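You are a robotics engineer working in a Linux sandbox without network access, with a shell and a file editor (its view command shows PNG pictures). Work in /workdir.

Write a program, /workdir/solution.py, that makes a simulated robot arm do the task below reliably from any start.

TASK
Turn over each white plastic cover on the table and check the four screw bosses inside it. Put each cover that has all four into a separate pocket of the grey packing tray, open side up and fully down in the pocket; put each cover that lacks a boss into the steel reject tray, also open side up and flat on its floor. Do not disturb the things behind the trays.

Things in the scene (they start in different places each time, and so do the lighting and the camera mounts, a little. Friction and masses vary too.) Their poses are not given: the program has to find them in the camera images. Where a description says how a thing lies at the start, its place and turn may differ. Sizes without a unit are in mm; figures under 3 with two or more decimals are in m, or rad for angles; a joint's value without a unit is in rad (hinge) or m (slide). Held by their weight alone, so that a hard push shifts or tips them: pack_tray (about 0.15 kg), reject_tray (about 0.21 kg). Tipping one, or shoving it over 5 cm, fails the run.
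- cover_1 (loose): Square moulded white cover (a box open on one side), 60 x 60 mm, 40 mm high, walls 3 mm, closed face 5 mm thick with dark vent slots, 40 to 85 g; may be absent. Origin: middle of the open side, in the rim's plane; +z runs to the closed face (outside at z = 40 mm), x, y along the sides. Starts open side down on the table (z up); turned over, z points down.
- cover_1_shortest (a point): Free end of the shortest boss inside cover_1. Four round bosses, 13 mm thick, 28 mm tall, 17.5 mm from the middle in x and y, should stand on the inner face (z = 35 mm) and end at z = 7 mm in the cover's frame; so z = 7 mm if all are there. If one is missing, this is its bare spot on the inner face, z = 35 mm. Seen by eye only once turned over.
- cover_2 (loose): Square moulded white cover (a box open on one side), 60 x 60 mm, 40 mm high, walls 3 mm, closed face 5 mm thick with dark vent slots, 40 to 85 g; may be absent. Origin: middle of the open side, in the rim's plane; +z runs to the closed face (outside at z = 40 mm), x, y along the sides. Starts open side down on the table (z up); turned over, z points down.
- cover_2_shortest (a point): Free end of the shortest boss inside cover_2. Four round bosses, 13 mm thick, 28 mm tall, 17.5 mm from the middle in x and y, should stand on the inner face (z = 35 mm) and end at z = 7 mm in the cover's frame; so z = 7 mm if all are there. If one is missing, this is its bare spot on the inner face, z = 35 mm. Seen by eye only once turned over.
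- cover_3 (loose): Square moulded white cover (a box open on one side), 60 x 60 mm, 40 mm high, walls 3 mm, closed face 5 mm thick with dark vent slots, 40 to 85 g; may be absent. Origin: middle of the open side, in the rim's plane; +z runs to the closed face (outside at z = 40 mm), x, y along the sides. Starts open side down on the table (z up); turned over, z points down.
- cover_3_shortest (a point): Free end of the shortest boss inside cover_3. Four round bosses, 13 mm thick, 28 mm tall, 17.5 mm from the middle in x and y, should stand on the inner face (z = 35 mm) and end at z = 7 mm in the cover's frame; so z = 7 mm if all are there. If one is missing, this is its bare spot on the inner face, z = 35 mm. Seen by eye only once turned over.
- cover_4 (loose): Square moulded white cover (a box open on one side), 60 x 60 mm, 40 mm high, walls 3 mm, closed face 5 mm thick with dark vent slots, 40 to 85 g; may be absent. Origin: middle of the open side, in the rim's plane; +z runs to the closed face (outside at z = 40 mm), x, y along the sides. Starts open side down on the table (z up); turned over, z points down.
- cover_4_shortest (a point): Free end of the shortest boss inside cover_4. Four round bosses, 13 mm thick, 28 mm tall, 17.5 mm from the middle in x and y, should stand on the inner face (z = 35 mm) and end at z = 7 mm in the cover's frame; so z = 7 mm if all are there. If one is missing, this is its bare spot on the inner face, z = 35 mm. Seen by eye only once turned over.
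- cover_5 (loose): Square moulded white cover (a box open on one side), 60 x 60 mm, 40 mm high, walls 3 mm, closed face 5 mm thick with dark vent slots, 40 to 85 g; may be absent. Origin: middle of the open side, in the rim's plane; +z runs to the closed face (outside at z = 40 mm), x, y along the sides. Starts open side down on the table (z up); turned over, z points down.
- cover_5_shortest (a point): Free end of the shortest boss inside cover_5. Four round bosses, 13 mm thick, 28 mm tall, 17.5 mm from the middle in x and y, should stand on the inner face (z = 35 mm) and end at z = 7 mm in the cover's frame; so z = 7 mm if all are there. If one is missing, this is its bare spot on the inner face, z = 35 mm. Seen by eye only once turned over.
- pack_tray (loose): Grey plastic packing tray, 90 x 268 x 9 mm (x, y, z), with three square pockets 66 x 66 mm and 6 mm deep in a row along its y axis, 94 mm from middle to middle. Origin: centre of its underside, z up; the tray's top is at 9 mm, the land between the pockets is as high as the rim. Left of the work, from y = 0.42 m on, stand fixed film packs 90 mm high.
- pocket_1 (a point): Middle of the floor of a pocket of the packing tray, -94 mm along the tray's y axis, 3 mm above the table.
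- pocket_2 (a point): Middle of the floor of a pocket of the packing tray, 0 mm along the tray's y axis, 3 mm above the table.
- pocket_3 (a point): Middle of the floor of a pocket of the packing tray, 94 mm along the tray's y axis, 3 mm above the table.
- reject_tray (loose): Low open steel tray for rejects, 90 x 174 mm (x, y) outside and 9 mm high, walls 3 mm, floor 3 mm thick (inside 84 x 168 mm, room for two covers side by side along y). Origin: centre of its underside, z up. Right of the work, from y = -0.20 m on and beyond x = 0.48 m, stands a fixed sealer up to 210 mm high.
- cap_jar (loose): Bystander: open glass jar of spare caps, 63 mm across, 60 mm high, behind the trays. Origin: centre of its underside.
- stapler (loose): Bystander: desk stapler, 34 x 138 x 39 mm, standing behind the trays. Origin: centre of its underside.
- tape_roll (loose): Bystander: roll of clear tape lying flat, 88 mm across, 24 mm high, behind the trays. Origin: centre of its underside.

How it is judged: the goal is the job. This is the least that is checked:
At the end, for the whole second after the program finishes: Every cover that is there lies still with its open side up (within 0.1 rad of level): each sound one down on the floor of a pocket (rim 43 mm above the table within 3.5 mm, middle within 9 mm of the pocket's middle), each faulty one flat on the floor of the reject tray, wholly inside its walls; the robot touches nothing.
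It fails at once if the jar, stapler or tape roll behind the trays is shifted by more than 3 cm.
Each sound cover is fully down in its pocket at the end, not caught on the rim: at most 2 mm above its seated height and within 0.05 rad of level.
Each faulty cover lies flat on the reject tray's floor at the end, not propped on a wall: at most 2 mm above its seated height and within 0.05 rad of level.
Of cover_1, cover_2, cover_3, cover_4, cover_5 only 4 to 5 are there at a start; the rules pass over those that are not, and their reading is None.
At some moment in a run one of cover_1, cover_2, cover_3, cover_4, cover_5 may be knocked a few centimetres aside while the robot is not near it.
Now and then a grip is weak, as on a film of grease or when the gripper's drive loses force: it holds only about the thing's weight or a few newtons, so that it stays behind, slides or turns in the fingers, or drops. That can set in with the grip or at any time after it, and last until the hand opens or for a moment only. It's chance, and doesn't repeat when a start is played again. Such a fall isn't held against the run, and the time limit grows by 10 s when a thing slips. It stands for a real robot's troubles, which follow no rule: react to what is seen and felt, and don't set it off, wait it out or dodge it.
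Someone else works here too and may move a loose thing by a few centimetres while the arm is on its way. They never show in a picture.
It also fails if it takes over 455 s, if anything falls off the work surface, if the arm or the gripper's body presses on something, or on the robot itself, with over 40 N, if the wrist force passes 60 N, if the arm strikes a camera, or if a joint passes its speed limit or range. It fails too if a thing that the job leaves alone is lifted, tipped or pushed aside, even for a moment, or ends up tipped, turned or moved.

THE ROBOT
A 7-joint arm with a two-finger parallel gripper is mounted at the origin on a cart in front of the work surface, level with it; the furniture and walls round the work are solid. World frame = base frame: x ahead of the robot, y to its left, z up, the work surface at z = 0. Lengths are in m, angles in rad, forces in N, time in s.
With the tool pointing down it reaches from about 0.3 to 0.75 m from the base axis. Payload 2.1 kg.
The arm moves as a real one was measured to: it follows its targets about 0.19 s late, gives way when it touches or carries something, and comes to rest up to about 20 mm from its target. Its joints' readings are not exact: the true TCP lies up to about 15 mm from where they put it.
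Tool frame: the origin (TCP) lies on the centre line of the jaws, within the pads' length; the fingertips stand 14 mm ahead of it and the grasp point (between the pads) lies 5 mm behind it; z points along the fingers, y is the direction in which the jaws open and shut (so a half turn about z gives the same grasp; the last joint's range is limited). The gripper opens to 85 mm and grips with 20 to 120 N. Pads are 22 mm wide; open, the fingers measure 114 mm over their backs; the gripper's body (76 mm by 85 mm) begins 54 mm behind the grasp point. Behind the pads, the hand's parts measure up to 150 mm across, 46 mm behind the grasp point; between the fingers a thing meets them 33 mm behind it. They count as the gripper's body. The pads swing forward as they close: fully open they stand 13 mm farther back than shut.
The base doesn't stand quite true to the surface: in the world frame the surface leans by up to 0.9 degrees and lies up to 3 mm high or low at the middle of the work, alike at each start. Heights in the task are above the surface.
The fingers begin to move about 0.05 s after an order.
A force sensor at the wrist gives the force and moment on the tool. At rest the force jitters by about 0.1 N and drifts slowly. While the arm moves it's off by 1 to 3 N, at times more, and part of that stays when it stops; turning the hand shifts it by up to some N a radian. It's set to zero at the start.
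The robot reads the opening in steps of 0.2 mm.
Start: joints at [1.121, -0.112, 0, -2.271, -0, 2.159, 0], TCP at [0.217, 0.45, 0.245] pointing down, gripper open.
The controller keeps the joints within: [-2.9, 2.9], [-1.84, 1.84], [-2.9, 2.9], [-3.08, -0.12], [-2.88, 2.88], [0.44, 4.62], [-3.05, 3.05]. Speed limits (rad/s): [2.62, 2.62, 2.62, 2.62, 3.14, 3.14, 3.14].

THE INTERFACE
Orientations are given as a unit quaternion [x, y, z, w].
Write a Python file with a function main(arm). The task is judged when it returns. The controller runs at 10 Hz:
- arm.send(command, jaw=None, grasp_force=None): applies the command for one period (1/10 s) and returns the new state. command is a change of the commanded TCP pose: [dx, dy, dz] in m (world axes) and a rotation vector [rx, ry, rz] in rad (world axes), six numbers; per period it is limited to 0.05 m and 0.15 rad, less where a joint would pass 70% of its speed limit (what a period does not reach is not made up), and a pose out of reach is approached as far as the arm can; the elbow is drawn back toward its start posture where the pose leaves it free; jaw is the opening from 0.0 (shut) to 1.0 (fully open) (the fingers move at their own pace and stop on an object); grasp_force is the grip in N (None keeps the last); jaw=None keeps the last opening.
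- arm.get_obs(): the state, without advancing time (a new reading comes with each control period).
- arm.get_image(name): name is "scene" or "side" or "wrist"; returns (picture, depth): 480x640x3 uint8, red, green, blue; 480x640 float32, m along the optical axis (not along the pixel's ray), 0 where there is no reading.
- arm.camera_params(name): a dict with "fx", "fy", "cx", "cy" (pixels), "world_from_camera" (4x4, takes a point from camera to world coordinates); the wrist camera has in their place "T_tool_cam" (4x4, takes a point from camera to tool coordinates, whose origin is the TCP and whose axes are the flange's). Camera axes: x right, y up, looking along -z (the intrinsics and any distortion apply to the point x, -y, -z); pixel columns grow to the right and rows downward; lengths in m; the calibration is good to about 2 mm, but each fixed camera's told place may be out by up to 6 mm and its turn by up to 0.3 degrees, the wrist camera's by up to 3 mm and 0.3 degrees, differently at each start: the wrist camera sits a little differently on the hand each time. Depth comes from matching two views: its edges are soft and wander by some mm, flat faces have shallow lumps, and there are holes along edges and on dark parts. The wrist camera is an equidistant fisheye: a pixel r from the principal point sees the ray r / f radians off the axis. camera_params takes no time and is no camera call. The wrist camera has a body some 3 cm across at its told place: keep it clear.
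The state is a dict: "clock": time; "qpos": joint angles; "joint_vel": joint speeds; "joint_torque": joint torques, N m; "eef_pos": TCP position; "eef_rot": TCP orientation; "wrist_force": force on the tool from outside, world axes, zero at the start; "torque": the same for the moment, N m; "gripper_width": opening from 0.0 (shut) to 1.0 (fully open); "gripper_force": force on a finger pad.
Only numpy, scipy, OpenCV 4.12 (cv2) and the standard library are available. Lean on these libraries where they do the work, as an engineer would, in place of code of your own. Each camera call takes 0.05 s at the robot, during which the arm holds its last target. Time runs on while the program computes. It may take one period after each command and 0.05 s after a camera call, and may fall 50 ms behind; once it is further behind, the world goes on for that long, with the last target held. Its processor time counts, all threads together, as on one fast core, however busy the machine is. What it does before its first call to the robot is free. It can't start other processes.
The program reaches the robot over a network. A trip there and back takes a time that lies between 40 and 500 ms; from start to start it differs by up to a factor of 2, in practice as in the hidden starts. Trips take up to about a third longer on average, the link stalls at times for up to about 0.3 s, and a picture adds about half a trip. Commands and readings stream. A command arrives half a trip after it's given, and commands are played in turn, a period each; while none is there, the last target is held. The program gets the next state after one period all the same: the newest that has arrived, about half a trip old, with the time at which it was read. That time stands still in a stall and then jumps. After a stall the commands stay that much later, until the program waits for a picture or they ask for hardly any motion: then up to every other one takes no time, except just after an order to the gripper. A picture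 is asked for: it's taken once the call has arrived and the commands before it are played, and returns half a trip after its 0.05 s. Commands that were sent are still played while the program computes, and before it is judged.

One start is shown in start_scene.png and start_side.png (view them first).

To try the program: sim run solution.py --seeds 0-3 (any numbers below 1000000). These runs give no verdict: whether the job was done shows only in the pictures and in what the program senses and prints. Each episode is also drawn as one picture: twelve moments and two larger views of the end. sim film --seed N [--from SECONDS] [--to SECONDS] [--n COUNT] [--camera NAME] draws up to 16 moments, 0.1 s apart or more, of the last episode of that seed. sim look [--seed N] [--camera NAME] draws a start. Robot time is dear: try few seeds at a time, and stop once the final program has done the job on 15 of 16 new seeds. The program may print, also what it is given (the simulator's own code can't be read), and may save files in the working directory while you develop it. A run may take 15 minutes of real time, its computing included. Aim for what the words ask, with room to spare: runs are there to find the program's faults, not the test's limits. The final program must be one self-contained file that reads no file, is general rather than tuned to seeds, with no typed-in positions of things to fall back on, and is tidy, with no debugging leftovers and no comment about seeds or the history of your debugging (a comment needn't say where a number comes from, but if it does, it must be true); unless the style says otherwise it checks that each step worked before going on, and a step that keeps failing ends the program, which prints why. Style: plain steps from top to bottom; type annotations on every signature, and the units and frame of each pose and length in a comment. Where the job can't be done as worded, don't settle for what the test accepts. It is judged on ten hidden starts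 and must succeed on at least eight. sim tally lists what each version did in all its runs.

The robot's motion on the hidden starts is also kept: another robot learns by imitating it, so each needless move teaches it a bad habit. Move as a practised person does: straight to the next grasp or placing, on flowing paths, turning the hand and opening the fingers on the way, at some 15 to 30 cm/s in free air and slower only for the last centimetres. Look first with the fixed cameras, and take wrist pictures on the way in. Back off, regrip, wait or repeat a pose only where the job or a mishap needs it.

View /workdir/start_scene.png

View /workdir/start_side.png

```bash
cd /workdir; ls -la; sim --help; sim run --help; sim film --help; sim look --help; nproc; python3 -V
```

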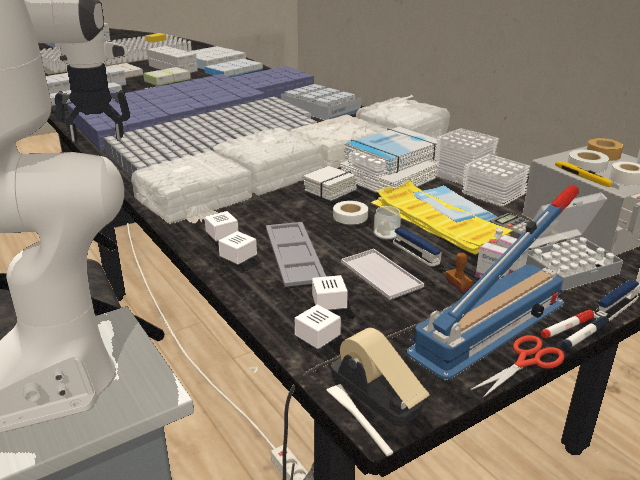

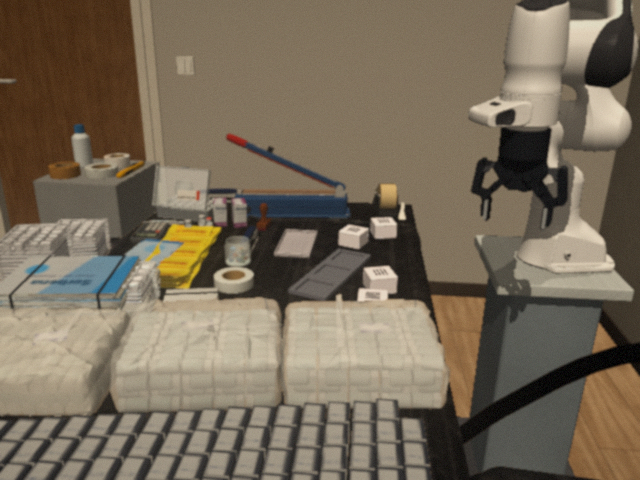

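```text
total 1036
drwxr-xr-x  3 agent agent   4096 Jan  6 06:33 .
drwxr-xr-x 23 root  root    4096 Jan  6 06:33 ..
drwxr-xr-x  2 agent agent   4096 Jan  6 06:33 pics
-rw-r--r--  1 agent agent 540535 Jan  1  1970 start_scene.png
-rw-r--r--  1 agent agent 504330 Jan  1  1970 start_side.png
usage: sim [-h] {run,look,film,tally} ...

positional arguments:
  {run,look,film,tally}

options:
  -h, --help            show this help message and exit
usage: sim run [-h] [--seeds SEEDS] [--film] program

positional arguments:
  program

options:
  -h, --help     show this help message and exit
  --seeds SEEDS
  --film
usage: sim film [-h] [--seed SEED] [--from START] [--to STOP] [--n N]
                [--camera CAMERA]

options:
  -h, --help       show this help message and exit
  --seed SEED
  --from START
  --to STOP
  --n N
  --camera CAMERA
usage: sim look [-h] [--seed SEED] [--camera CAMERA]

options:
  -h, --help       show this help message and exit
  --seed SEED
  --camera CAMERA
4
Python 3.13.15
```

```bash
cd /workdir; mkdir -p dev; cat > dev/grab.py <<'E'
import numpy as np, pickle, time, os
def main(arm):
    o=arm.get_obs(); print(o)
    d={'obs':o}
    for n in ('scene','side','wrist'):
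        d[n]=(arm.get_image(n),arm.camera_params(n)); print(n,d[n][1], arm.get_obs()['clock'])
    k=len([f for f in os.listdir('/workdir/dev') if f.startswith('g_')])
    pickle.dump(d,open(f'/workdir/dev/g_{int(time.time()*1000)}_{np.random.randint(1000)}.pkl','wb'))
E
sim run dev/grab.py --seeds 0-7; ls dev pics
```

```text
seed 0: ran (2.69 s)
  peaks (forces smoothed over 0.04 s; joint_speed as a share of its limit): {'wrist_N': 0.04, 'joint_speed': 0.0}
  printed:
    {'clock': 0.0, 'qpos': array([ 1.12099862e+00, -1.05984855e-01,  2.66356758e-06, -2.27045332e+00,
           -1.90815555e-07,  2.15920810e+00,  2.67557011e-06]), 'joint_vel': array([-6.12244948e-04, -1.25196578e-04, -8.55144182e-04, -6.60901949e-05,
            1.95530479e-04,  7.38162668e-04,  3.94157179e-04]), 'joint_torque': array([-2.42282271e-01, -2.75646098e+01, -3.61745837e-01,  2.33296798e+01,
            6.59592713e-01,  2.52832092e+00,  1.55198242e-02]), 'eef_pos': array([0.21723911, 0.44995444, 0.24266574]), 'eef_rot': array([ 0.84698683,  0.53160737, -0.00222762,  0.00139842]), 'wrist_force': array([0., 0., 0.]), 'torque': array([-0.00412966, -0.00267122, -0.00621167]), 'gripper_force': 0.0, 'gripper_width': 1.0006557377049181}
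    scene {'fx': 626.2976200692466, 'fy': 626.2976200692466, 'cx': 319.52903962447164, 'cy': 237.58991783000874, 'world_from_camera': array([[ 0.84000776,  0.27870784, -0.46552005, -0.08380948],
           [-0.5413479 ,  0.37286013, -0.7536032 , -0.92237788],
           [-0.03646125,  0.88504083,  0.4640833 ,  0.69381226],
           [ 0.        ,  0.        ,  0.        ,  1.        ]])} 0.3167
    side {'fx': 559.3530672657822, 'fy': 559.3530672657822, 'cx': 312.85830923207874, 'cy': 239.83786657028483, 'world_from_camera': array([[-9.96180884e-01,  3.07145874e-02, -8.17328551e-02,
             4.53339109e-01],
           [-8.73077376e-02, -3.61151867e-01,  9.28410840e-01,
             1.35222333e+00],
           [-1.00221737e-03,  9.32001042e-01,  3.62454208e-01,
             5.37570338e-01],
           [ 0.00000000e+00,  0.00000000e+00,  0.00000000e+00,
             1.00000000e+00]])} 0.8
    wrist {'fx': 390.17425360471674, 'fy': 390.17425360471674, 'cx': 320.6518545903972, 'cy': 234.3560596728424, 'T_tool_cam': array([[-1.90954076e-04, -9.64157062e-01, -2.65332101e-01,
            -6.63264492e-02],
           [-9.99999875e-01,  6.15614066e-05,  4.95979139e-04,
             2.16242256e-02],
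           [-4.61867572e-04,  2.65332163e-01, -9.64156953e-01,
            -1.29122131e-01],
           [ 0.00000000e+00,  0.00000000e+00,  0.00000000e+00,
             1.00000000e+00]])} 1.225
seed 1: ran (2.44 s)
  peaks (forces smoothed over 0.04 s; joint_speed as a share of its limit): {'wrist_N': 0.04, 'joint_speed': 0.0}
  printed:
    {'clock': 0.0, 'qpos': array([ 1.12100038e+00, -1.05983244e-01,  2.12415826e-07, -2.27045507e+00,
            3.05689380e-07,  2.15921275e+00, -7.98486372e-07]), 'joint_vel': array([-0.00051832,  0.00011333,  0.00037024,  0.00048954,  0.00027615,
            0.00025064,  0.00057817]), 'joint_torque': array([-2.41672561e-01, -2.75600730e+01, -3.59564819e-01,  2.33350804e+01,
            6.63634062e-01,  2.53006338e+00,  1.54487897e-02]), 'eef_pos': array([0.21723948, 0.44995468, 0.24266455]), 'eef_rot': array([ 0.84698616,  0.53160844, -0.00222725,  0.00139779]), 'wrist_force': array([0., 0., 0.]), 'torque': array([ 0.00612974, -0.01402456,  0.00414931]), 'gripper_force': 0.0, 'gripper_width': 1.0006557377049181}
    scene {'fx': 626.2976200692466, 'fy': 626.2976200692466, 'cx': 319.52903962447164, 'cy': 237.58991783000874, 'world_from_camera': array([[ 0.84247317,  0.25752114, -0.47320377, -0.06760899],
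           [-0.53864505,  0.3862979 , -0.74875593, -0.90398212],
           [-0.01002286,  0.88569565,  0.46415811,  0.69621464],
           [ 0.        ,  0.        ,  0.        ,  1.        ]])} 0.275
    side {'fx': 559.3530672657822, 'fy': 559.3530672657822, 'cx': 312.85830923207874, 'cy': 239.83786657028483, 'world_from_camera': array([[-0.9974537 ,  0.03102481, -0.06421501,  0.471189  ],
           [-0.07118956, -0.37935197,  0.92250969,  1.35731435],
           [ 0.0042606 ,  0.92473215,  0.38059467,  0.56054588],
           [ 0.        ,  0.        ,  0.        ,  1.        ]])} 0.625
    wrist {'fx': 390.17425360471674, 'fy': 390.17425360471674, 'cx': 320.6518545903972, 'cy': 234.3560596728424, 'T_tool_cam': array([[-1.90954076e-04, -9.64157062e-01, -2.65332101e-01,
            -6.63262322e-02],
           [-9.99999875e-01,  6.15614066e-05,  4.95979139e-04,
             2.16226914e-02],
           [-4.61867572e-04,  2.65332163e-01, -9.64156953e-01,
            -1.29118708e-01],
           [ 0.00000000e+00,  0.00000000e+00,  0.00000000e+00,
             1.00000000e+00]])} 0.9833
seed 2: ran (2.58 s)
  peaks (forces smoothed over 0.04 s; joint_speed as a share of its limit): {'wrist_N': 0.04, 'joint_speed': 0.0}
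  printed:
    {'clock': 0.0, 'qpos': array([ 1.12100275e+00, -1.05983184e-01,  1.34284335e-06, -2.27045349e+00,
           -1.60655471e-06,  2.15921416e+00,  3.72859545e-07]), 'joint_vel': array([ 4.30409085e-04,  3.69590404e-04,  6.16831798e-05, -5.34330229e-04,
            1.96866077e-04, -7.70811220e-05,  3.79628045e-04]), 'joint_torque': array([-2.42364117e-01, -2.75642373e+01, -3.66345466e-01,  2.33296303e+01,
            6.60835625e-01,  2.52862883e+00,  1.06125277e-02]), 'eef_pos': array([0.21723867, 0.44995621, 0.24266535]), 'eef_rot': array([ 0.84698526,  0.53160987, -0.00222555,  0.00139774]), 'wrist_force': array([0., 0., 0.]), 'torque': array([ 0.00154375,  0.00805386, -0.00438643]), 'gripper_force': 0.0, 'gripper_width': 1.0006557377049181}
    scene {'fx': 626.2976200692466, 'fy': 626.2976200692466, 'cx': 319.52903962447164, 'cy': 237.58991783000874, 'world_from_camera': array([[ 0.84613812,  0.25273083, -0.46923065, -0.08837455],
           [-0.53295341,  0.39576616, -0.74788356, -0.92264073],
           [-0.00330762,  0.88289086,  0.46956659,  0.70245912],
           [ 0.        ,  0.        ,  0.        ,  1.        ]])} 0.2833
    side {'fx': 559.3530672657822, 'fy': 559.3530672657822, 'cx': 312.85830923207874, 'cy': 239.83786657028483, 'world_from_camera': array([[-0.99629985,  0.02159067, -0.08318926,  0.47621092],
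           [-0.08519147, -0.37601409,  0.92268945,  1.35224047],
           [-0.01135885,  0.92636237,  0.37646212,  0.55559622],
           [ 0.        ,  0.        ,  0.        ,  1.        ]])} 0.7333
    wrist {'fx': 390.17425360471674, 'fy': 390.17425360471674, 'cx': 320.6518545903972, 'cy': 234.3560596728424, 'T_tool_cam': array([[-1.90954076e-04, -9.64157062e-01, -2.65332101e-01,
            -6.63308376e-02],
           [-9.99999875e-01,  6.15614066e-05,  4.95979139e-04,
             2.16186840e-02],
           [-4.61867572e-04,  2.65332163e-01, -9.64156953e-01,
            -1.29115761e-01],
           [ 0.00000000e+00,  0.00000000e+00,  0.00000000e+00,
             1.00000000e+00]])} 1.15
seed 3: ran (2.99 s)
  peaks (forces smoothed over 0.04 s; joint_speed as a share of its limit): {'wrist_N': 0.04, 'joint_speed': 0.0}
  printed:
    {'clock': 0.0, 'qpos': array([ 1.12100104e+00, -1.05983500e-01, -4.12653092e-07, -2.27045369e+00,
            2.67125410e-06,  2.15921182e+00,  9.27085893e-07]), 'joint_vel': array([ 9.51494125e-05,  4.96351390e-04, -4.49970866e-04, -3.84787950e-04,
           -1.14304383e-04, -6.27682200e-04,  2.95870200e-04]), 'joint_torque': array([-2.37758055e-01, -2.75622999e+01, -3.63976839e-01,  2.33254871e+01,
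            6.60717676e-01,  2.53126212e+00,  1.63956450e-02]), 'eef_pos': array([0.21723924, 0.44995518, 0.24266522]), 'eef_rot': array([ 0.84698696,  0.53160717, -0.00222749,  0.00139674]), 'wrist_force': array([0., 0., 0.]), 'torque': array([-0.00407961, -0.00567139, -0.00867254]), 'gripper_force': 0.0, 'gripper_width': 1.0006557377049181}
    scene {'fx': 626.2976200692466, 'fy': 626.2976200692466, 'cx': 319.52903962447164, 'cy': 237.58991783000874, 'world_from_camera': array([[ 0.85788259,  0.22637674, -0.46129278, -0.07877308],
           [-0.51358545,  0.40632334, -0.75573231, -0.91094658],
           [ 0.01635381,  0.88524286,  0.46484152,  0.70656182],
           [ 0.        ,  0.        ,  0.        ,  1.        ]])} 0.4083
    side {'fx': 559.3530672657822, 'fy': 559.3530672657822, 'cx': 312.85830923207874, 'cy': 239.83786657028483, 'world_from_camera': array([[-0.99287141,  0.07728394, -0.09073893,  0.45312686],
           [-0.11327632, -0.37501096,  0.92007351,  1.34977011],
           [ 0.03707881,  0.92379325,  0.3810921 ,  0.55257065],
           [ 0.        ,  0.        ,  0.        ,  1.        ]])} 0.9583
    wrist {'fx': 390.17425360471674, 'fy': 390.17425360471674, 'cx': 320.6518545903972, 'cy': 234.3560596728424, 'T_tool_cam': array([[-1.90954076e-04, -9.64157062e-01, -2.65332101e-01,
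            -6.63275858e-02],
           [-9.99999875e-01,  6.15614066e-05,  4.95979139e-04,
             2.16224846e-02],
           [-4.61867572e-04,  2.65332163e-01, -9.64156953e-01,
            -1.29119866e-01],
           [ 0.00000000e+00,  0.00000000e+00,  0.00000000e+00,
             1.00000000e+00]])} 1.4583
seed 4: ran (2.48 s)
  peaks (forces smoothed over 0.04 s; joint_speed as a share of its limit): {'wrist_N': 0.04, 'joint_speed': 0.0}
  printed:
    {'clock': 0.0, 'qpos': array([ 1.12100080e+00, -1.05983170e-01,  8.46522561e-07, -2.27045228e+00,
            6.72327314e-07,  2.15921170e+00, -2.88704033e-06]), 'joint_vel': array([-1.55668180e-04, -1.44413337e-04, -6.18084787e-04,  8.53863142e-05,
            1.32028379e-04, -3.65545063e-04,  2.94204913e-04]), 'joint_torque': array([-2.40735998e-01, -2.75679090e+01, -3.65634743e-01,  2.33304623e+01,
            6.58653817e-01,  2.53460147e+00,  9.51348178e-03]), 'eef_pos': array([0.21723934, 0.44995571, 0.24266568]), 'eef_rot': array([ 0.84698538,  0.53160968, -0.00222661,  0.00139724]), 'wrist_force': array([0., 0., 0.]), 'torque': array([ 0.01610853, -0.01156982,  0.01729872]), 'gripper_force': 0.0, 'gripper_width': 1.0006557377049181}
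    scene {'fx': 626.2976200692466, 'fy': 626.2976200692466, 'cx': 319.52903962447164, 'cy': 237.58991783000874, 'world_from_camera': array([[ 0.84431888,  0.26369294, -0.46646722, -0.07215273],
           [-0.53582609,  0.40898044, -0.73866461, -0.90008782],
           [-0.00400467,  0.87361378,  0.48660346,  0.71790712],
           [ 0.        ,  0.        ,  0.        ,  1.        ]])} 0.2917
    side {'fx': 559.3530672657822, 'fy': 559.3530672657822, 'cx': 312.85830923207874, 'cy': 239.83786657028483, 'world_from_camera': array([[-0.99300498,  0.07591714, -0.09043067,  0.46021334],
           [-0.1119686 , -0.36239968,  0.92527267,  1.35858743],
           [ 0.03747201,  0.92892576,  0.36836502,  0.56122973],
           [ 0.        ,  0.        ,  0.        ,  1.        ]])} 0.7417
    wrist {'fx': 390.17425360471674, 'fy': 390.17425360471674, 'cx': 320.6518545903972, 'cy': 234.3560596728424, 'T_tool_cam': array([[-1.90954076e-04, -9.64157062e-01, -2.65332101e-01,
            -6.63246927e-02],
           [-9.99999875e-01,  6.15614066e-05,  4.95979139e-04,
             2.16234290e-02],
           [-4.61867572e-04,  2.65332163e-01, -9.64156953e-01,
            -1.29118426e-01],
           [ 0.00000000e+00,  0.00000000e+00,  0.00000000e+00,
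             1.00000000e+00]])} 1.0833
seed 5: ran (3.03 s)
  peaks (forces smoothed over 0.04 s; joint_speed as a share of its limit): {'wrist_N': 0.04, 'joint_speed': 0.0}
  printed:
    {'clock': 0.0, 'qpos': array([ 1.12100118e+00, -1.05985034e-01,  3.89504415e-07, -2.27045637e+00,
            1.00621446e-06,  2.15920949e+00, -3.41938303e-06]), 'joint_vel': array([-2.84995693e-04, -4.28530648e-04, -1.27910437e-04, -7.61025301e-05,
            1.68803130e-04, -1.04694666e-03, -7.81787831e-05]), 'joint_torque': array([-2.38843699e-01, -2.75690109e+01, -3.61476668e-01,  2.33233988e+01,
            6.57835136e-01,  2.52750211e+00,  1.73712350e-02]), 'eef_pos': array([0.2172384 , 0.44995382, 0.24266458]), 'eef_rot': array([ 0.84698531,  0.53160979, -0.00222857,  0.00139828]), 'wrist_force': array([0., 0., 0.]), 'torque': array([-0.00136135,  0.00364392,  0.00584124]), 'gripper_force': 0.0, 'gripper_width': 1.0006557377049181}
    scene {'fx': 626.2976200692466, 'fy': 626.2976200692466, 'cx': 319.52903962447164, 'cy': 237.58991783000874, 'world_from_camera': array([[ 0.83518517,  0.26371959, -0.48261548, -0.0768932 ],
           [-0.54960446,  0.36828197, -0.74986887, -0.89471307],
           [-0.02001653,  0.89152699,  0.45252511,  0.69488005],
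           [ 0.        ,  0.        ,  0.        ,  1.        ]])} 0.5
    side {'fx': 559.3530672657822, 'fy': 559.3530672657822, 'cx': 312.85830923207874, 'cy': 239.83786657028483, 'world_from_camera': array([[-0.99787685,  0.01664903, -0.06296514,  0.48198071],
           [-0.06456061, -0.38031897,  0.92259927,  1.34705938],
           [-0.00858645,  0.92470552,  0.38058636,  0.54634411],
           [ 0.        ,  0.        ,  0.        ,  1.        ]])} 1.0083
    wrist {'fx': 390.17425360471674, 'fy': 390.17425360471674, 'cx': 320.6518545903972, 'cy': 234.3560596728424, 'T_tool_cam': array([[-1.90954076e-04, -9.64157062e-01, -2.65332101e-01,
            -6.63310734e-02],
           [-9.99999875e-01,  6.15614066e-05,  4.95979139e-04,
             2.16195738e-02],
           [-4.61867572e-04,  2.65332163e-01, -9.64156953e-01,
            -1.29117895e-01],
           [ 0.00000000e+00,  0.00000000e+00,  0.00000000e+00,
             1.00000000e+00]])} 1.55
seed 6: ran (3.1 s)
  peaks (forces smoothed over 0.04 s; joint_speed as a share of its limit): {'wrist_N': 0.04, 'joint_speed': 0.0}
  printed:
    {'clock': 0.0, 'qpos': array([ 1.12099847e+00, -1.05985322e-01,  3.26020353e-07, -2.27045444e+00,
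           -2.19066474e-06,  2.15921385e+00, -3.78344403e-07]), 'joint_vel': array([ 7.23731640e-05, -1.94693517e-04, -5.28180213e-04,  1.32893923e-04,
            1.64198614e-05, -4.04785356e-04,  3.55029497e-04]), 'joint_torque': array([-2.36888548e-01, -2.75603081e+01, -3.61552221e-01,  2.33304937e+01,
            6.55830427e-01,  2.53095435e+00,  1.22812650e-02]), 'eef_pos': array([0.21724101, 0.44995477, 0.24266597]), 'eef_rot': array([ 0.84698638,  0.53160809, -0.00222508,  0.00139766]), 'wrist_force': array([0., 0., 0.]), 'torque': array([0.00708685, 0.00257898, 0.00328693]), 'gripper_force': 0.0, 'gripper_width': 1.0006557377049181}
    scene {'fx': 626.2976200692466, 'fy': 626.2976200692466, 'cx': 319.52903962447164, 'cy': 237.58991783000874, 'world_from_camera': array([[ 0.84011733,  0.27374124, -0.46826125, -0.06579133],
           [-0.54183878,  0.38412243, -0.74756986, -0.89439676],
           [-0.02477105,  0.8817685 ,  0.47103153,  0.71883415],
           [ 0.        ,  0.        ,  0.        ,  1.        ]])} 0.375
    side {'fx': 559.3530672657822, 'fy': 559.3530672657822, 'cx': 312.85830923207874, 'cy': 239.83786657028483, 'world_from_camera': array([[-0.99555158,  0.04643883, -0.08197854,  0.45646758],
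           [-0.09359525, -0.3875704 ,  0.91707639,  1.34726707],
           [ 0.0108155 ,  0.92066966,  0.39019278,  0.56177681],
           [ 0.        ,  0.        ,  0.        ,  1.        ]])} 0.95
    wrist {'fx': 390.17425360471674, 'fy': 390.17425360471674, 'cx': 320.6518545903972, 'cy': 234.3560596728424, 'T_tool_cam': array([[-1.90954076e-04, -9.64157062e-01, -2.65332101e-01,
            -6.63262783e-02],
           [-9.99999875e-01,  6.15614066e-05,  4.95979139e-04,
             2.16228156e-02],
           [-4.61867572e-04,  2.65332163e-01, -9.64156953e-01,
            -1.29119019e-01],
           [ 0.00000000e+00,  0.00000000e+00,  0.00000000e+00,
             1.00000000e+00]])} 1.6167
seed 7: ran (3.33 s)
  peaks (forces smoothed over 0.04 s; joint_speed as a share of its limit): {'wrist_N': 0.04, 'joint_speed': 0.0}
  printed:
    {'clock': 0.0, 'qpos': array([ 1.12099911e+00, -1.05983110e-01, -4.84743442e-08, -2.27045704e+00,
            6.86496041e-07,  2.15921006e+00, -4.70731513e-07]), 'joint_vel': array([ 5.91064627e-05,  1.97181365e-04,  2.03854382e-04, -4.34183431e-04,
            1.22374611e-04,  1.43854647e-05,  5.36871207e-05]), 'joint_torque': array([-2.32973151e-01, -2.75673831e+01, -3.69097665e-01,  2.33346921e+01,
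            6.58320244e-01,  2.52344337e+00,  1.58532714e-02]), 'eef_pos': array([0.21723944, 0.44995299, 0.24266336]), 'eef_rot': array([ 0.8469867 ,  0.53160756, -0.00222937,  0.00139892]), 'wrist_force': array([0., 0., 0.]), 'torque': array([-0.00865073,  0.00579326,  0.01569431]), 'gripper_force': 0.0, 'gripper_width': 1.0006557377049181}
    scene {'fx': 626.2976200692466, 'fy': 626.2976200692466, 'cx': 319.52903962447164, 'cy': 237.58991783000874, 'world_from_camera': array([[ 0.82910734,  0.26610081, -0.49170252, -0.0977744 ],
           [-0.55869073,  0.36112659, -0.74662726, -0.91572231],
           [-0.02111126,  0.89374378,  0.44808076,  0.69089892],
           [ 0.        ,  0.        ,  0.        ,  1.        ]])} 0.55
    side {'fx': 559.3530672657822, 'fy': 559.3530672657822, 'cx': 312.85830923207874, 'cy': 239.83786657028483, 'world_from_camera': array([[-0.99396791,  0.06776859, -0.08622768,  0.45507261],
           [-0.10481751, -0.35569938,  0.92870407,  1.33318295],
           [ 0.03226583,  0.93214021,  0.3606571 ,  0.53188913],
           [ 0.        ,  0.        ,  0.        ,  1.        ]])} 1.1333
    wrist {'fx': 390.17425360471674, 'fy': 390.17425360471674, 'cx': 320.6518545903972, 'cy': 234.3560596728424, 'T_tool_cam': array([[-1.90954076e-04, -9.64157062e-01, -2.65332101e-01,
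            -6.63236052e-02],
           [-9.99999875e-01,  6.15614066e-05,  4.95979139e-04,
             2.16225513e-02],
           [-4.61867572e-04,  2.65332163e-01, -9.64156953e-01,
            -1.29115313e-01],
           [ 0.00000000e+00,  0.00000000e+00,  0.00000000e+00,
             1.00000000e+00]])} 1.8417
8 run
dev:
g_1799217275426_679.pkl
g_1799217276118_928.pkl
g_1799217276386_889.pkl
g_1799217276387_7.pkl
g_1799217295872_528.pkl
g_1799217297239_350.pkl
g_1799217300886_460.pkl
g_1799217302425_998.pkl
grab.py

pics:
```

```bash
cd /workdir; cat > dev/viz.py <<'E'
import numpy as np, pickle, glob, cv2
fs=sorted(glob.glob('dev/g_*.pkl'))
def cloud(dep,p):
    v,u=np.mgrid[:480,:640]
    P=np.stack([(u-p['cx'])/p['fx']*dep,-(v-p['cy'])/p['fy']*dep,-dep],-1)
    T=p['world_from_camera']; return P@T[:3,:3].T+T[:3,3]
def ortho(img,p,z):
    xs=np.arange(0.95,0.2,-0.0015); ys=np.arange(0.55,-0.45,-0.0015)
    X,Y=np.meshgrid(xs,ys,indexing='ij')
    W=np.stack([X,Y,X*0+z],-1); T=p['world_from_camera']; C=(W-T[:3,3])@T[:3,:3]
    u=p['cx']+p['fx']*C[...,0]/-C[...,2]; v=p['cy']-p['fy']*C[...,1]/-C[...,2]
    o=cv2.remap(img,u.astype('f4'),v.astype('f4'),cv2.INTER_LINEAR)
    for x in np.arange(0.3,0.95,0.1): r=int((0.95-x)/0.0015); cv2.line(o,(0,r),(20,r),(255,0,0)); cv2.putText(o,'%.1f'%x,(20,r),0,0.4,(255,0,0))
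    for y in np.arange(-0.4,0.55,0.1): c=int((0.55-y)/0.0015); cv2.putText(o,'|%.1f'%y,(c,490),0,0.4,(255,0,0))
    return o
if __name__=='__main__':
  ims=[];sc=[]
  for f in fs:
    d=pickle.load(open(f,'rb')); (im,dep),p=d['scene']
    ims.append(ortho(im,p,0.0)); sc.append(im[150:400,160:480])
  cv2.imwrite('dev/o.png',np.vstack([np.hstack(ims[i:i+3]) for i in (0,3,5)])[...,::-1])
  cv2.imwrite('dev/s.png',cv2.resize(np.vstack([np.hstack(sc[i:i+4]) for i in (0,4)])[...,::-1],None,fx=1.5,fy=1.5))
  d=pickle.load(open(fs[0],'rb'))
  rows=[]
  for n in('scene','side'):
    (im,dep),p=d[n]; z=cloud(dep,p)[...,2]; c=cv2.applyColorMap(np.clip((z+0.02)/0.08*255,0,255).astype('u1'),cv2.COLORMAP_JET); c[dep==0]=0
    rows.append(np.hstack([im[...,::-1],c]))
  (im,dep),p=d['wrist']; c=cv2.applyColorMap(np.clip(dep/0.6*255,0,255).astype('u1'),cv2.COLORMAP_JET); c[dep==0]=0
  rows.append(np.hstack([im[...,::-1],c]))
  cv2.imwrite('dev/d.png',np.vstack(rows))
E
python3 dev/viz.py
```

View /workdir/dev/o.png

View /workdir/dev/d.png

View /workdir/dev/s.png

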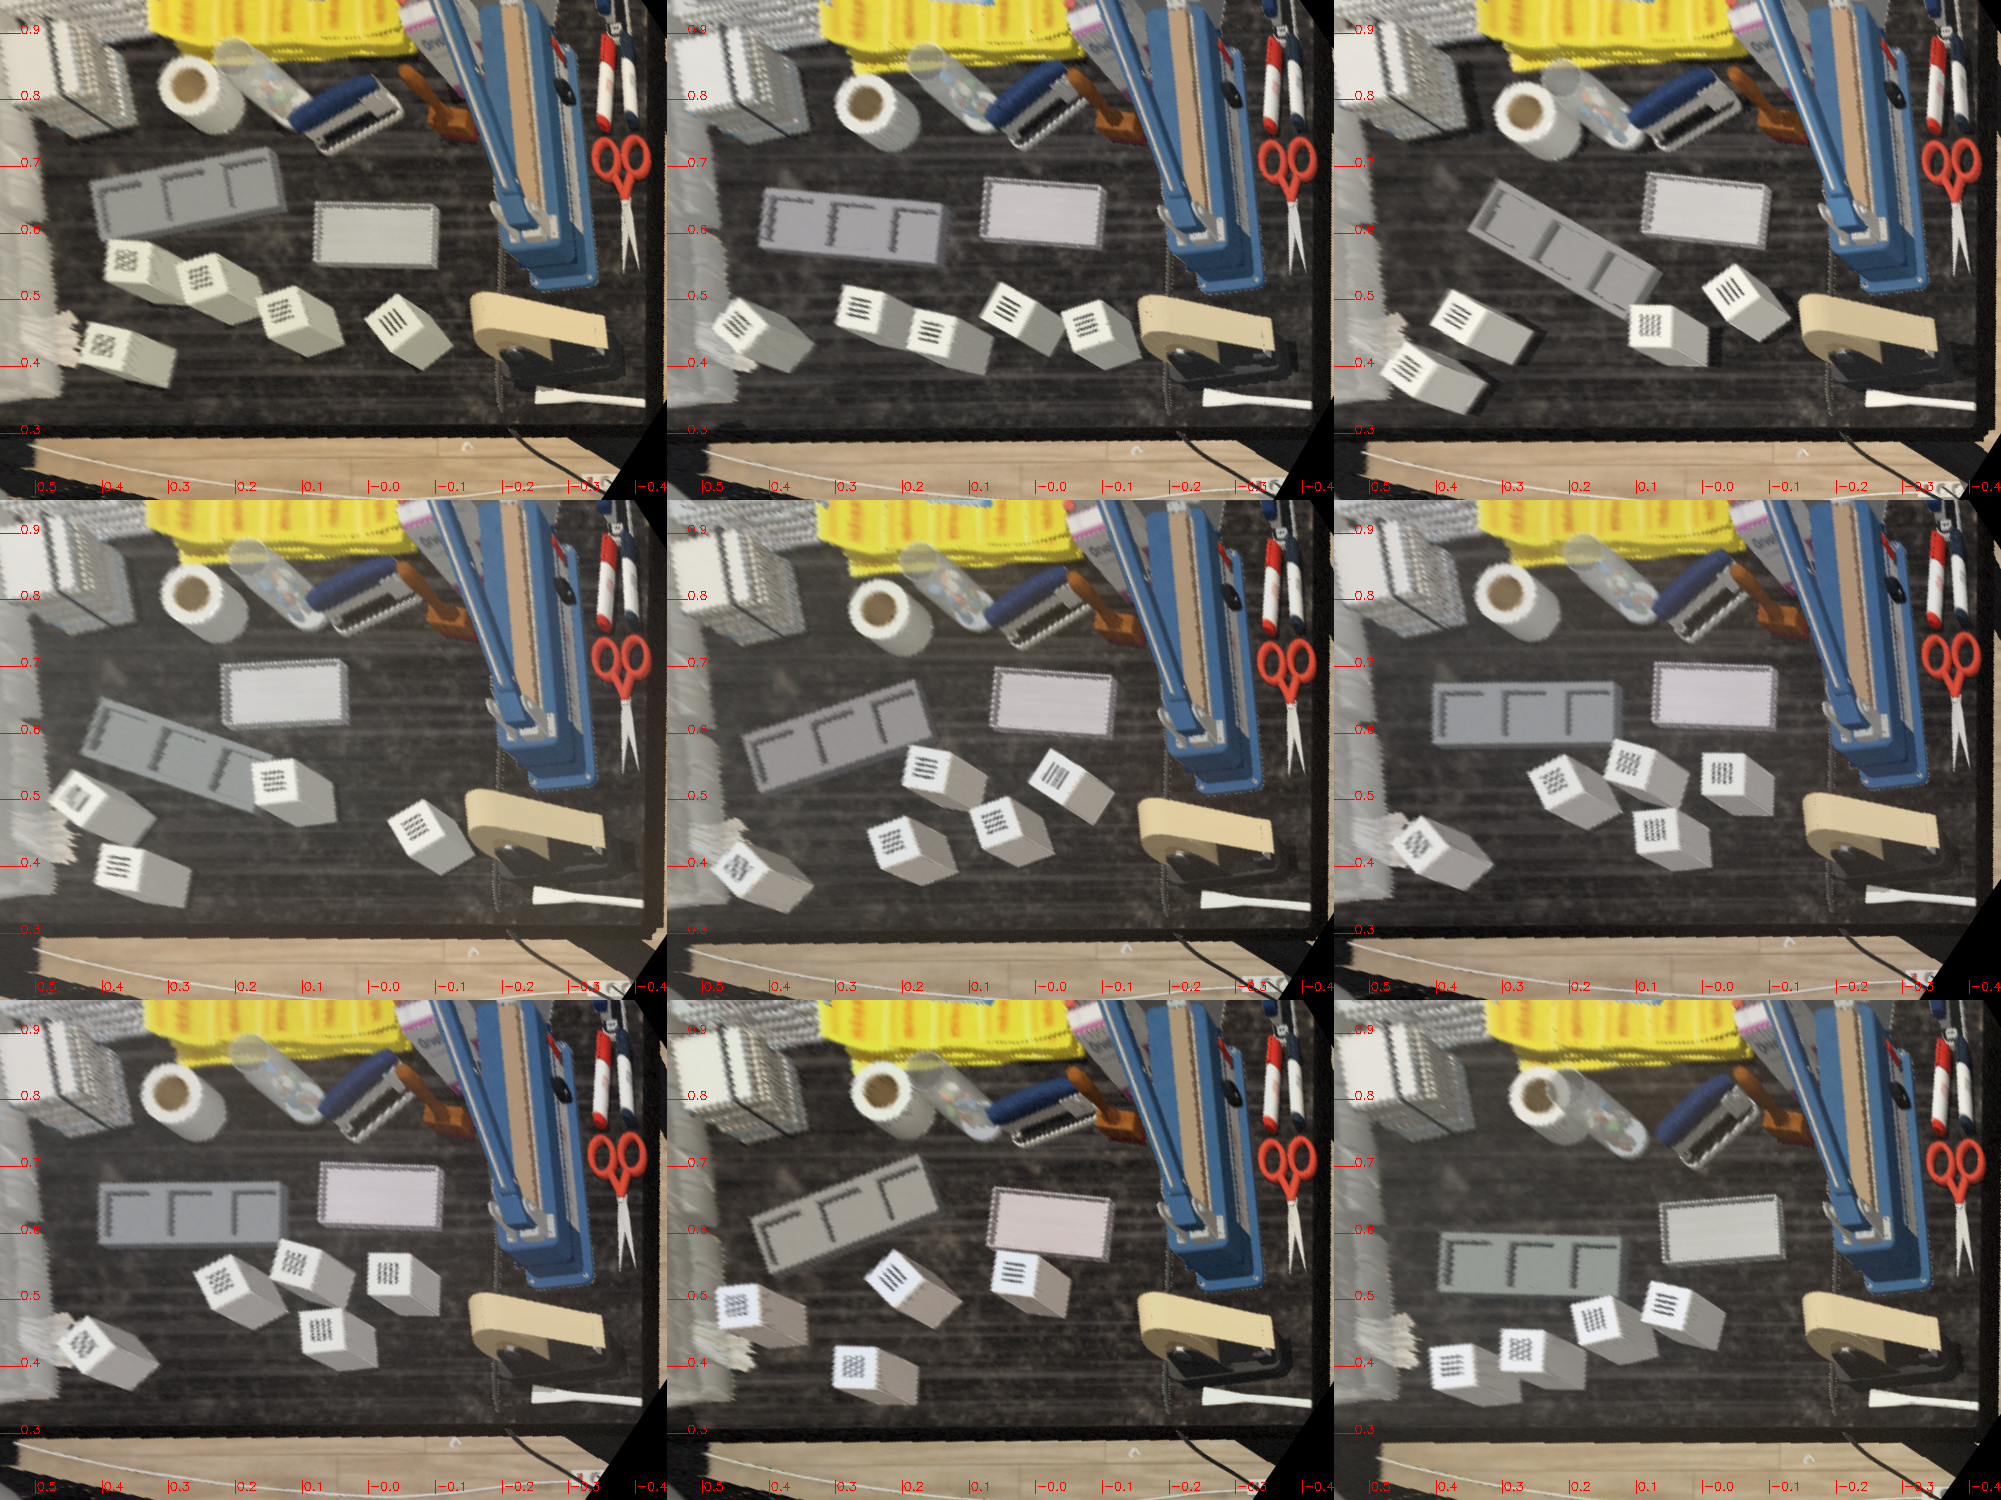

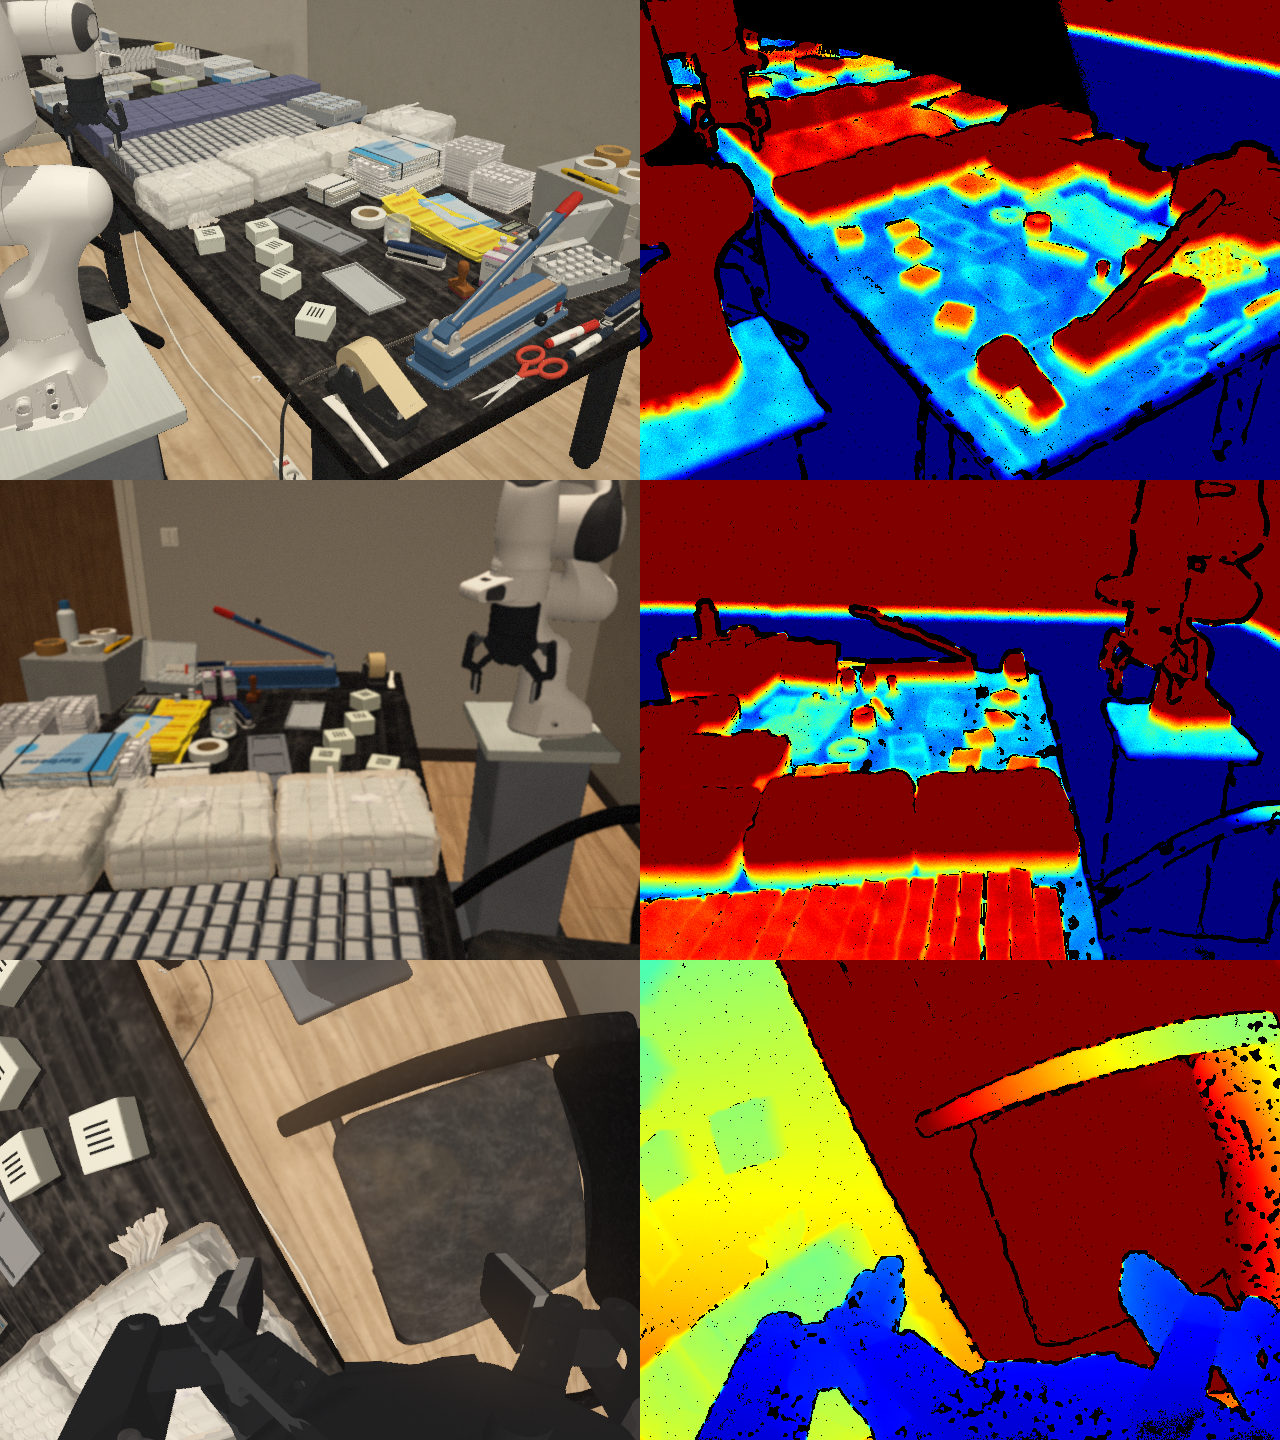

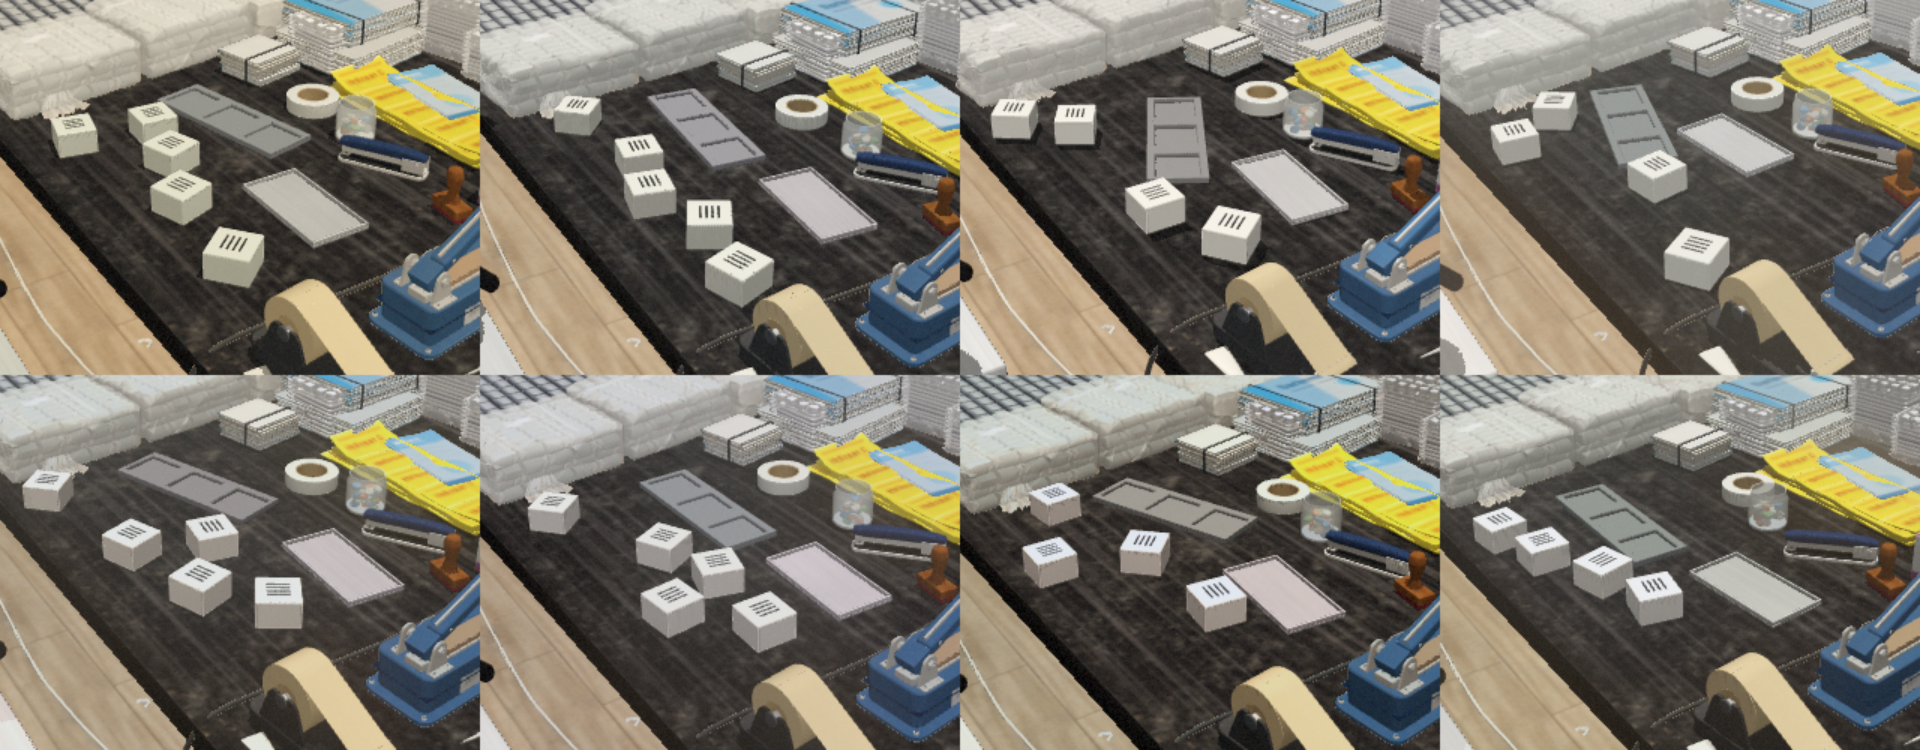

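```bash
cd /workdir; cat > dev/exp1.py <<'E'
import numpy as np, pickle, time
from scipy.spatial.transform import Rotation as Rot
def R(psi,th): return Rot.from_euler('ZYX',[psi,th,np.pi])
def main(arm):
    log=[];pics=[]
    o=arm.get_obs()
    sc=(arm.get_image('scene'),arm.camera_params('scene'))
    cur=np.array([0.217,0.45,0.245,1.121,0.0])
    def send(n,jaw=None):
        nonlocal cur
        o=arm.send(np.r_[n[:3]-cur[:3],(R(*n[3:])*R(*cur[3:]).inv()).as_rotvec()],jaw=jaw); cur=n
        log.append((n.copy(),o)); return o
    def go(t,jaw=None,hold=10):
        t=np.array(t,float); t[3:]=np.radians(t[3:]); s=cur.copy()
        T=max(np.linalg.norm(t[:3]-s[:3])/0.18,np.linalg.norm(t[3:]-s[3:])/0.6,0.6); n=int(T*10)+1
        for i in range(1,n+1):
            f=0.5-0.5*np.cos(np.pi*i/n); send(s+(t-s)*f,jaw)
        for i in range(hold): o=send(t)
        im=arm.get_image('wrist'); o=arm.get_obs(); pics.append((im,o,t))
        print(np.round(t,2),np.round((o['eef_pos']-t[:3])*1000,1),np.round(np.degrees((Rot.from_quat(o['eef_rot'])*R(*t[3:]).inv()).as_rotvec()),2),np.round(o['qpos'],2),np.round(o['wrist_force'],1),round(o['gripper_width'],3))
    go([0.47,0.15,0.25,90,0])
    go([0.45,0.12,0.14,90,-35])
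    go([0.45,0.12,0.14,90,-55],jaw=60/85)
    go([0.45,0.12,0.14,90,55],jaw=0)
    go([0.6,0.22,0.12,90,35],jaw=1)
    go([0.6,0.22,0.12,-70,35])
    go([0.62,0.0,0.12,-90,35])
    go([0.45,0.12,0.14,-80,55])
    go([0.45,0.12,0.14,-80,-55])
    go([0.45,0.12,0.14,10,-50])
    go([0.45,0.12,0.14,10,55])
    go([0.47,0.15,0.25,90,0])
    t=cur.copy()
    for ax in (0,1,2):
      for sg in (1,-1):
        for i in range(15):
            t=t.copy(); t[ax]+=sg*0.001; send(t)
    pickle.dump((log,pics,sc,arm.camera_params('wrist')),open(f'/workdir/dev/e1_{int(time.time()*1000)}.pkl','wb'))
E
sim run dev/exp1.py --seeds 0-1
```

```text
seed 0: ran (57.1 s, 0.05 s of it while the program computed)
  peaks (forces smoothed over 0.04 s; joint_speed as a share of its limit): {'wrist_N': 1.3, 'joint_speed': 0.71}; upsets: ['cover_2 knocked at 52.8 s']
  printed:
    [0.47 0.15 0.25 1.57 0.  ] [-4.9 -0.6 -4.9] [-0.48 -0.03 -0.88] [ 0.6  -0.15 -0.28 -2.31 -0.06  2.16 -1.2 ] [-1.6  0.3 -0.1] 1.001
    [ 0.45  0.12  0.14  1.57 -0.61] [-1.8 -1.7 -7.4] [-1.56  0.78 -0.7 ] [ 0.34  0.02 -0.3  -2.5   0.87  2.33 -2.19] [-1.4 -0.2  1.7] 1.001
    [ 0.45  0.12  0.14  1.57 -0.96] [-4.1  0.1 -6.1] [-1.12  1.08 -0.4 ] [ 0.03  0.15 -0.16 -2.44  1.12  2.01 -2.51] [-1.6 -1.1  2.7] 0.707
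    [0.45 0.12 0.14 1.57 0.96] [-1.  -1.3 -3.8] [0.43 0.26 0.71] [ 0.64  0.37 -0.02 -2.09 -0.73  1.73 -0.55] [-2.  -1.2 -2.5] 0.0
    [0.6  0.22 0.12 1.57 0.61] [-5.7 -3.  -2.6] [-0.55 -0.19 -0.88] [ 0.64  0.68 -0.12 -1.52 -0.46  1.82 -0.82] [-1.5 -0.6 -1.8] 1.001
    [ 0.6   0.22  0.12 -1.22  0.61] [ 2.9  2.2 -8.8] [0.75 0.01 0.95] [ 0.05  0.58  0.12 -1.73  0.63  2.07  0.99] [ 0.9 -4.9 -2. ] 1.001
    [ 0.62  0.    0.12 -1.57  0.61] [ 2.5  0.2 -7.4] [0.22 0.72 0.03] [-0.3   0.53  0.11 -1.81  0.64  2.09  0.99] [ 0.1 -5.4 -1.9] 1.001
    [ 0.45  0.12  0.14 -1.4   0.96] [  4.   -2.2 -12.2] [-1.42  0.93 -0.13] [-0.39  0.26  0.26 -2.3   0.9   1.97  0.65] [ 0.3 -4.5 -2.5] 1.001
    [ 0.45  0.12  0.14 -1.4  -0.96] [-3.7 -3.3 -3.4] [-0.29  0.29  0.66] [ 0.57  0.3   0.09 -2.22 -0.87  1.8   2.58] [ 0.4 -4.8  3.2] 1.001
    [ 0.45  0.12  0.14  0.17 -0.87] [-2.9 -3.6 -9.7] [-1.03  0.15 -0.71] [ 0.64 -0.12 -0.41 -2.72 -2.84  2.79  2.86] [ 1.2 -1.7  2.6] 1.001
    [0.45 0.12 0.14 0.17 0.96] [ 3.2 23.9  0.4] [  3.49 -28.69   0.46] [ 0.5   0.3  -0.22 -2.    0.09  1.84  0.06] [ 2.  -1.9 -1.4] 1.001
    [0.47 0.15 0.25 1.57 0.  ] [ 2.  19.9  0.9] [26.98 -1.99 -1.82] [ 0.45 -0.19 -0.27 -2.4   0.54  2.28 -1.7 ] [-1.5 -0.   1.5] 1.001
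seed 1: ran (55.73 s, 0.06 s of it while the program computed)
  peaks (forces smoothed over 0.04 s; joint_speed as a share of its limit): {'wrist_N': 1.27, 'joint_speed': 0.71}; upsets: ['cover_3 knocked at 44.1 s']
  printed:
    [0.47 0.15 0.25 1.57 0.  ] [-4.9 -0.6 -4.9] [-0.49 -0.03 -0.88] [ 0.6  -0.15 -0.27 -2.31 -0.06  2.16 -1.2 ] [ 0.6  1.2 -0.1] 1.001
    [ 0.45  0.12  0.14  1.57 -0.61] [-2.  -1.8 -7.7] [-1.57  0.8  -0.71] [ 0.34  0.02 -0.3  -2.5   0.87  2.33 -2.19] [ 0.5  0.2 -0.7] 1.001
    [ 0.45  0.12  0.14  1.57 -0.96] [-4.1  0.1 -6.1] [-1.12  1.08 -0.39] [ 0.03  0.15 -0.16 -2.44  1.12  2.01 -2.51] [ 0.7 -0.2 -1.6] 0.707
    [0.45 0.12 0.14 1.57 0.96] [-1.1 -1.3 -3.9] [0.47 0.29 0.7 ] [ 0.64  0.37 -0.01 -2.09 -0.73  1.73 -0.55] [0.6 2.6 0.4] 0.0
    [0.6  0.22 0.12 1.57 0.61] [-5.7 -3.  -2.6] [-0.55 -0.19 -0.88] [ 0.64  0.68 -0.12 -1.52 -0.46  1.82 -0.82] [0.7 1.8 0.1] 1.001
    [ 0.6   0.22  0.12 -1.22  0.61] [ 2.9  2.2 -8.9] [0.69 0.   0.98] [ 0.05  0.58  0.12 -1.73  0.63  2.07  0.98] [-2.9  1.   0.5] 1.001
    [ 0.62  0.    0.12 -1.57  0.61] [ 2.5  0.2 -7.3] [0.2  0.72 0.03] [-0.3   0.53  0.11 -1.81  0.64  2.09  0.99] [-3.2  1.9  0.1] 1.001
    [ 0.45  0.12  0.14 -1.4   0.96] [  4.   -2.2 -12.2] [-1.42  0.93 -0.14] [-0.39  0.26  0.26 -2.3   0.9   1.97  0.65] [-2.9  0.5  0.1] 1.001
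    [ 0.45  0.12  0.14 -1.4  -0.96] [-3.8 -3.3 -3.5] [-0.23  0.33  0.65] [ 0.56  0.3   0.09 -2.22 -0.87  1.8   2.58] [-3.8  3.4 -1.6] 1.001
    [ 0.45  0.12  0.14  0.17 -0.87] [-2.9 -3.6 -9.7] [-1.03  0.15 -0.71] [ 0.64 -0.12 -0.41 -2.72 -2.84  2.79  2.86] [-3.1 -0.4 -1.2] 1.001
    [0.45 0.12 0.14 0.17 0.96] [ 3.  23.9  0.8] [  3.51 -28.72   0.44] [ 0.5   0.3  -0.22 -2.    0.09  1.84  0.06] [-1.2 -0.1  0.5] 1.001
    [0.47 0.15 0.25 1.57 0.  ] [ 2.  19.9  0.9] [26.98 -1.99 -1.82] [ 0.45 -0.19 -0.27 -2.4   0.54  2.28 -1.7 ] [ 0.6 -0.  -0.8] 1.001
seed 0 drawn, picture: /workdir/pics/film_10_0.png
seed 1 drawn, picture: /workdir/pics/film_10_1.png
2 run
```

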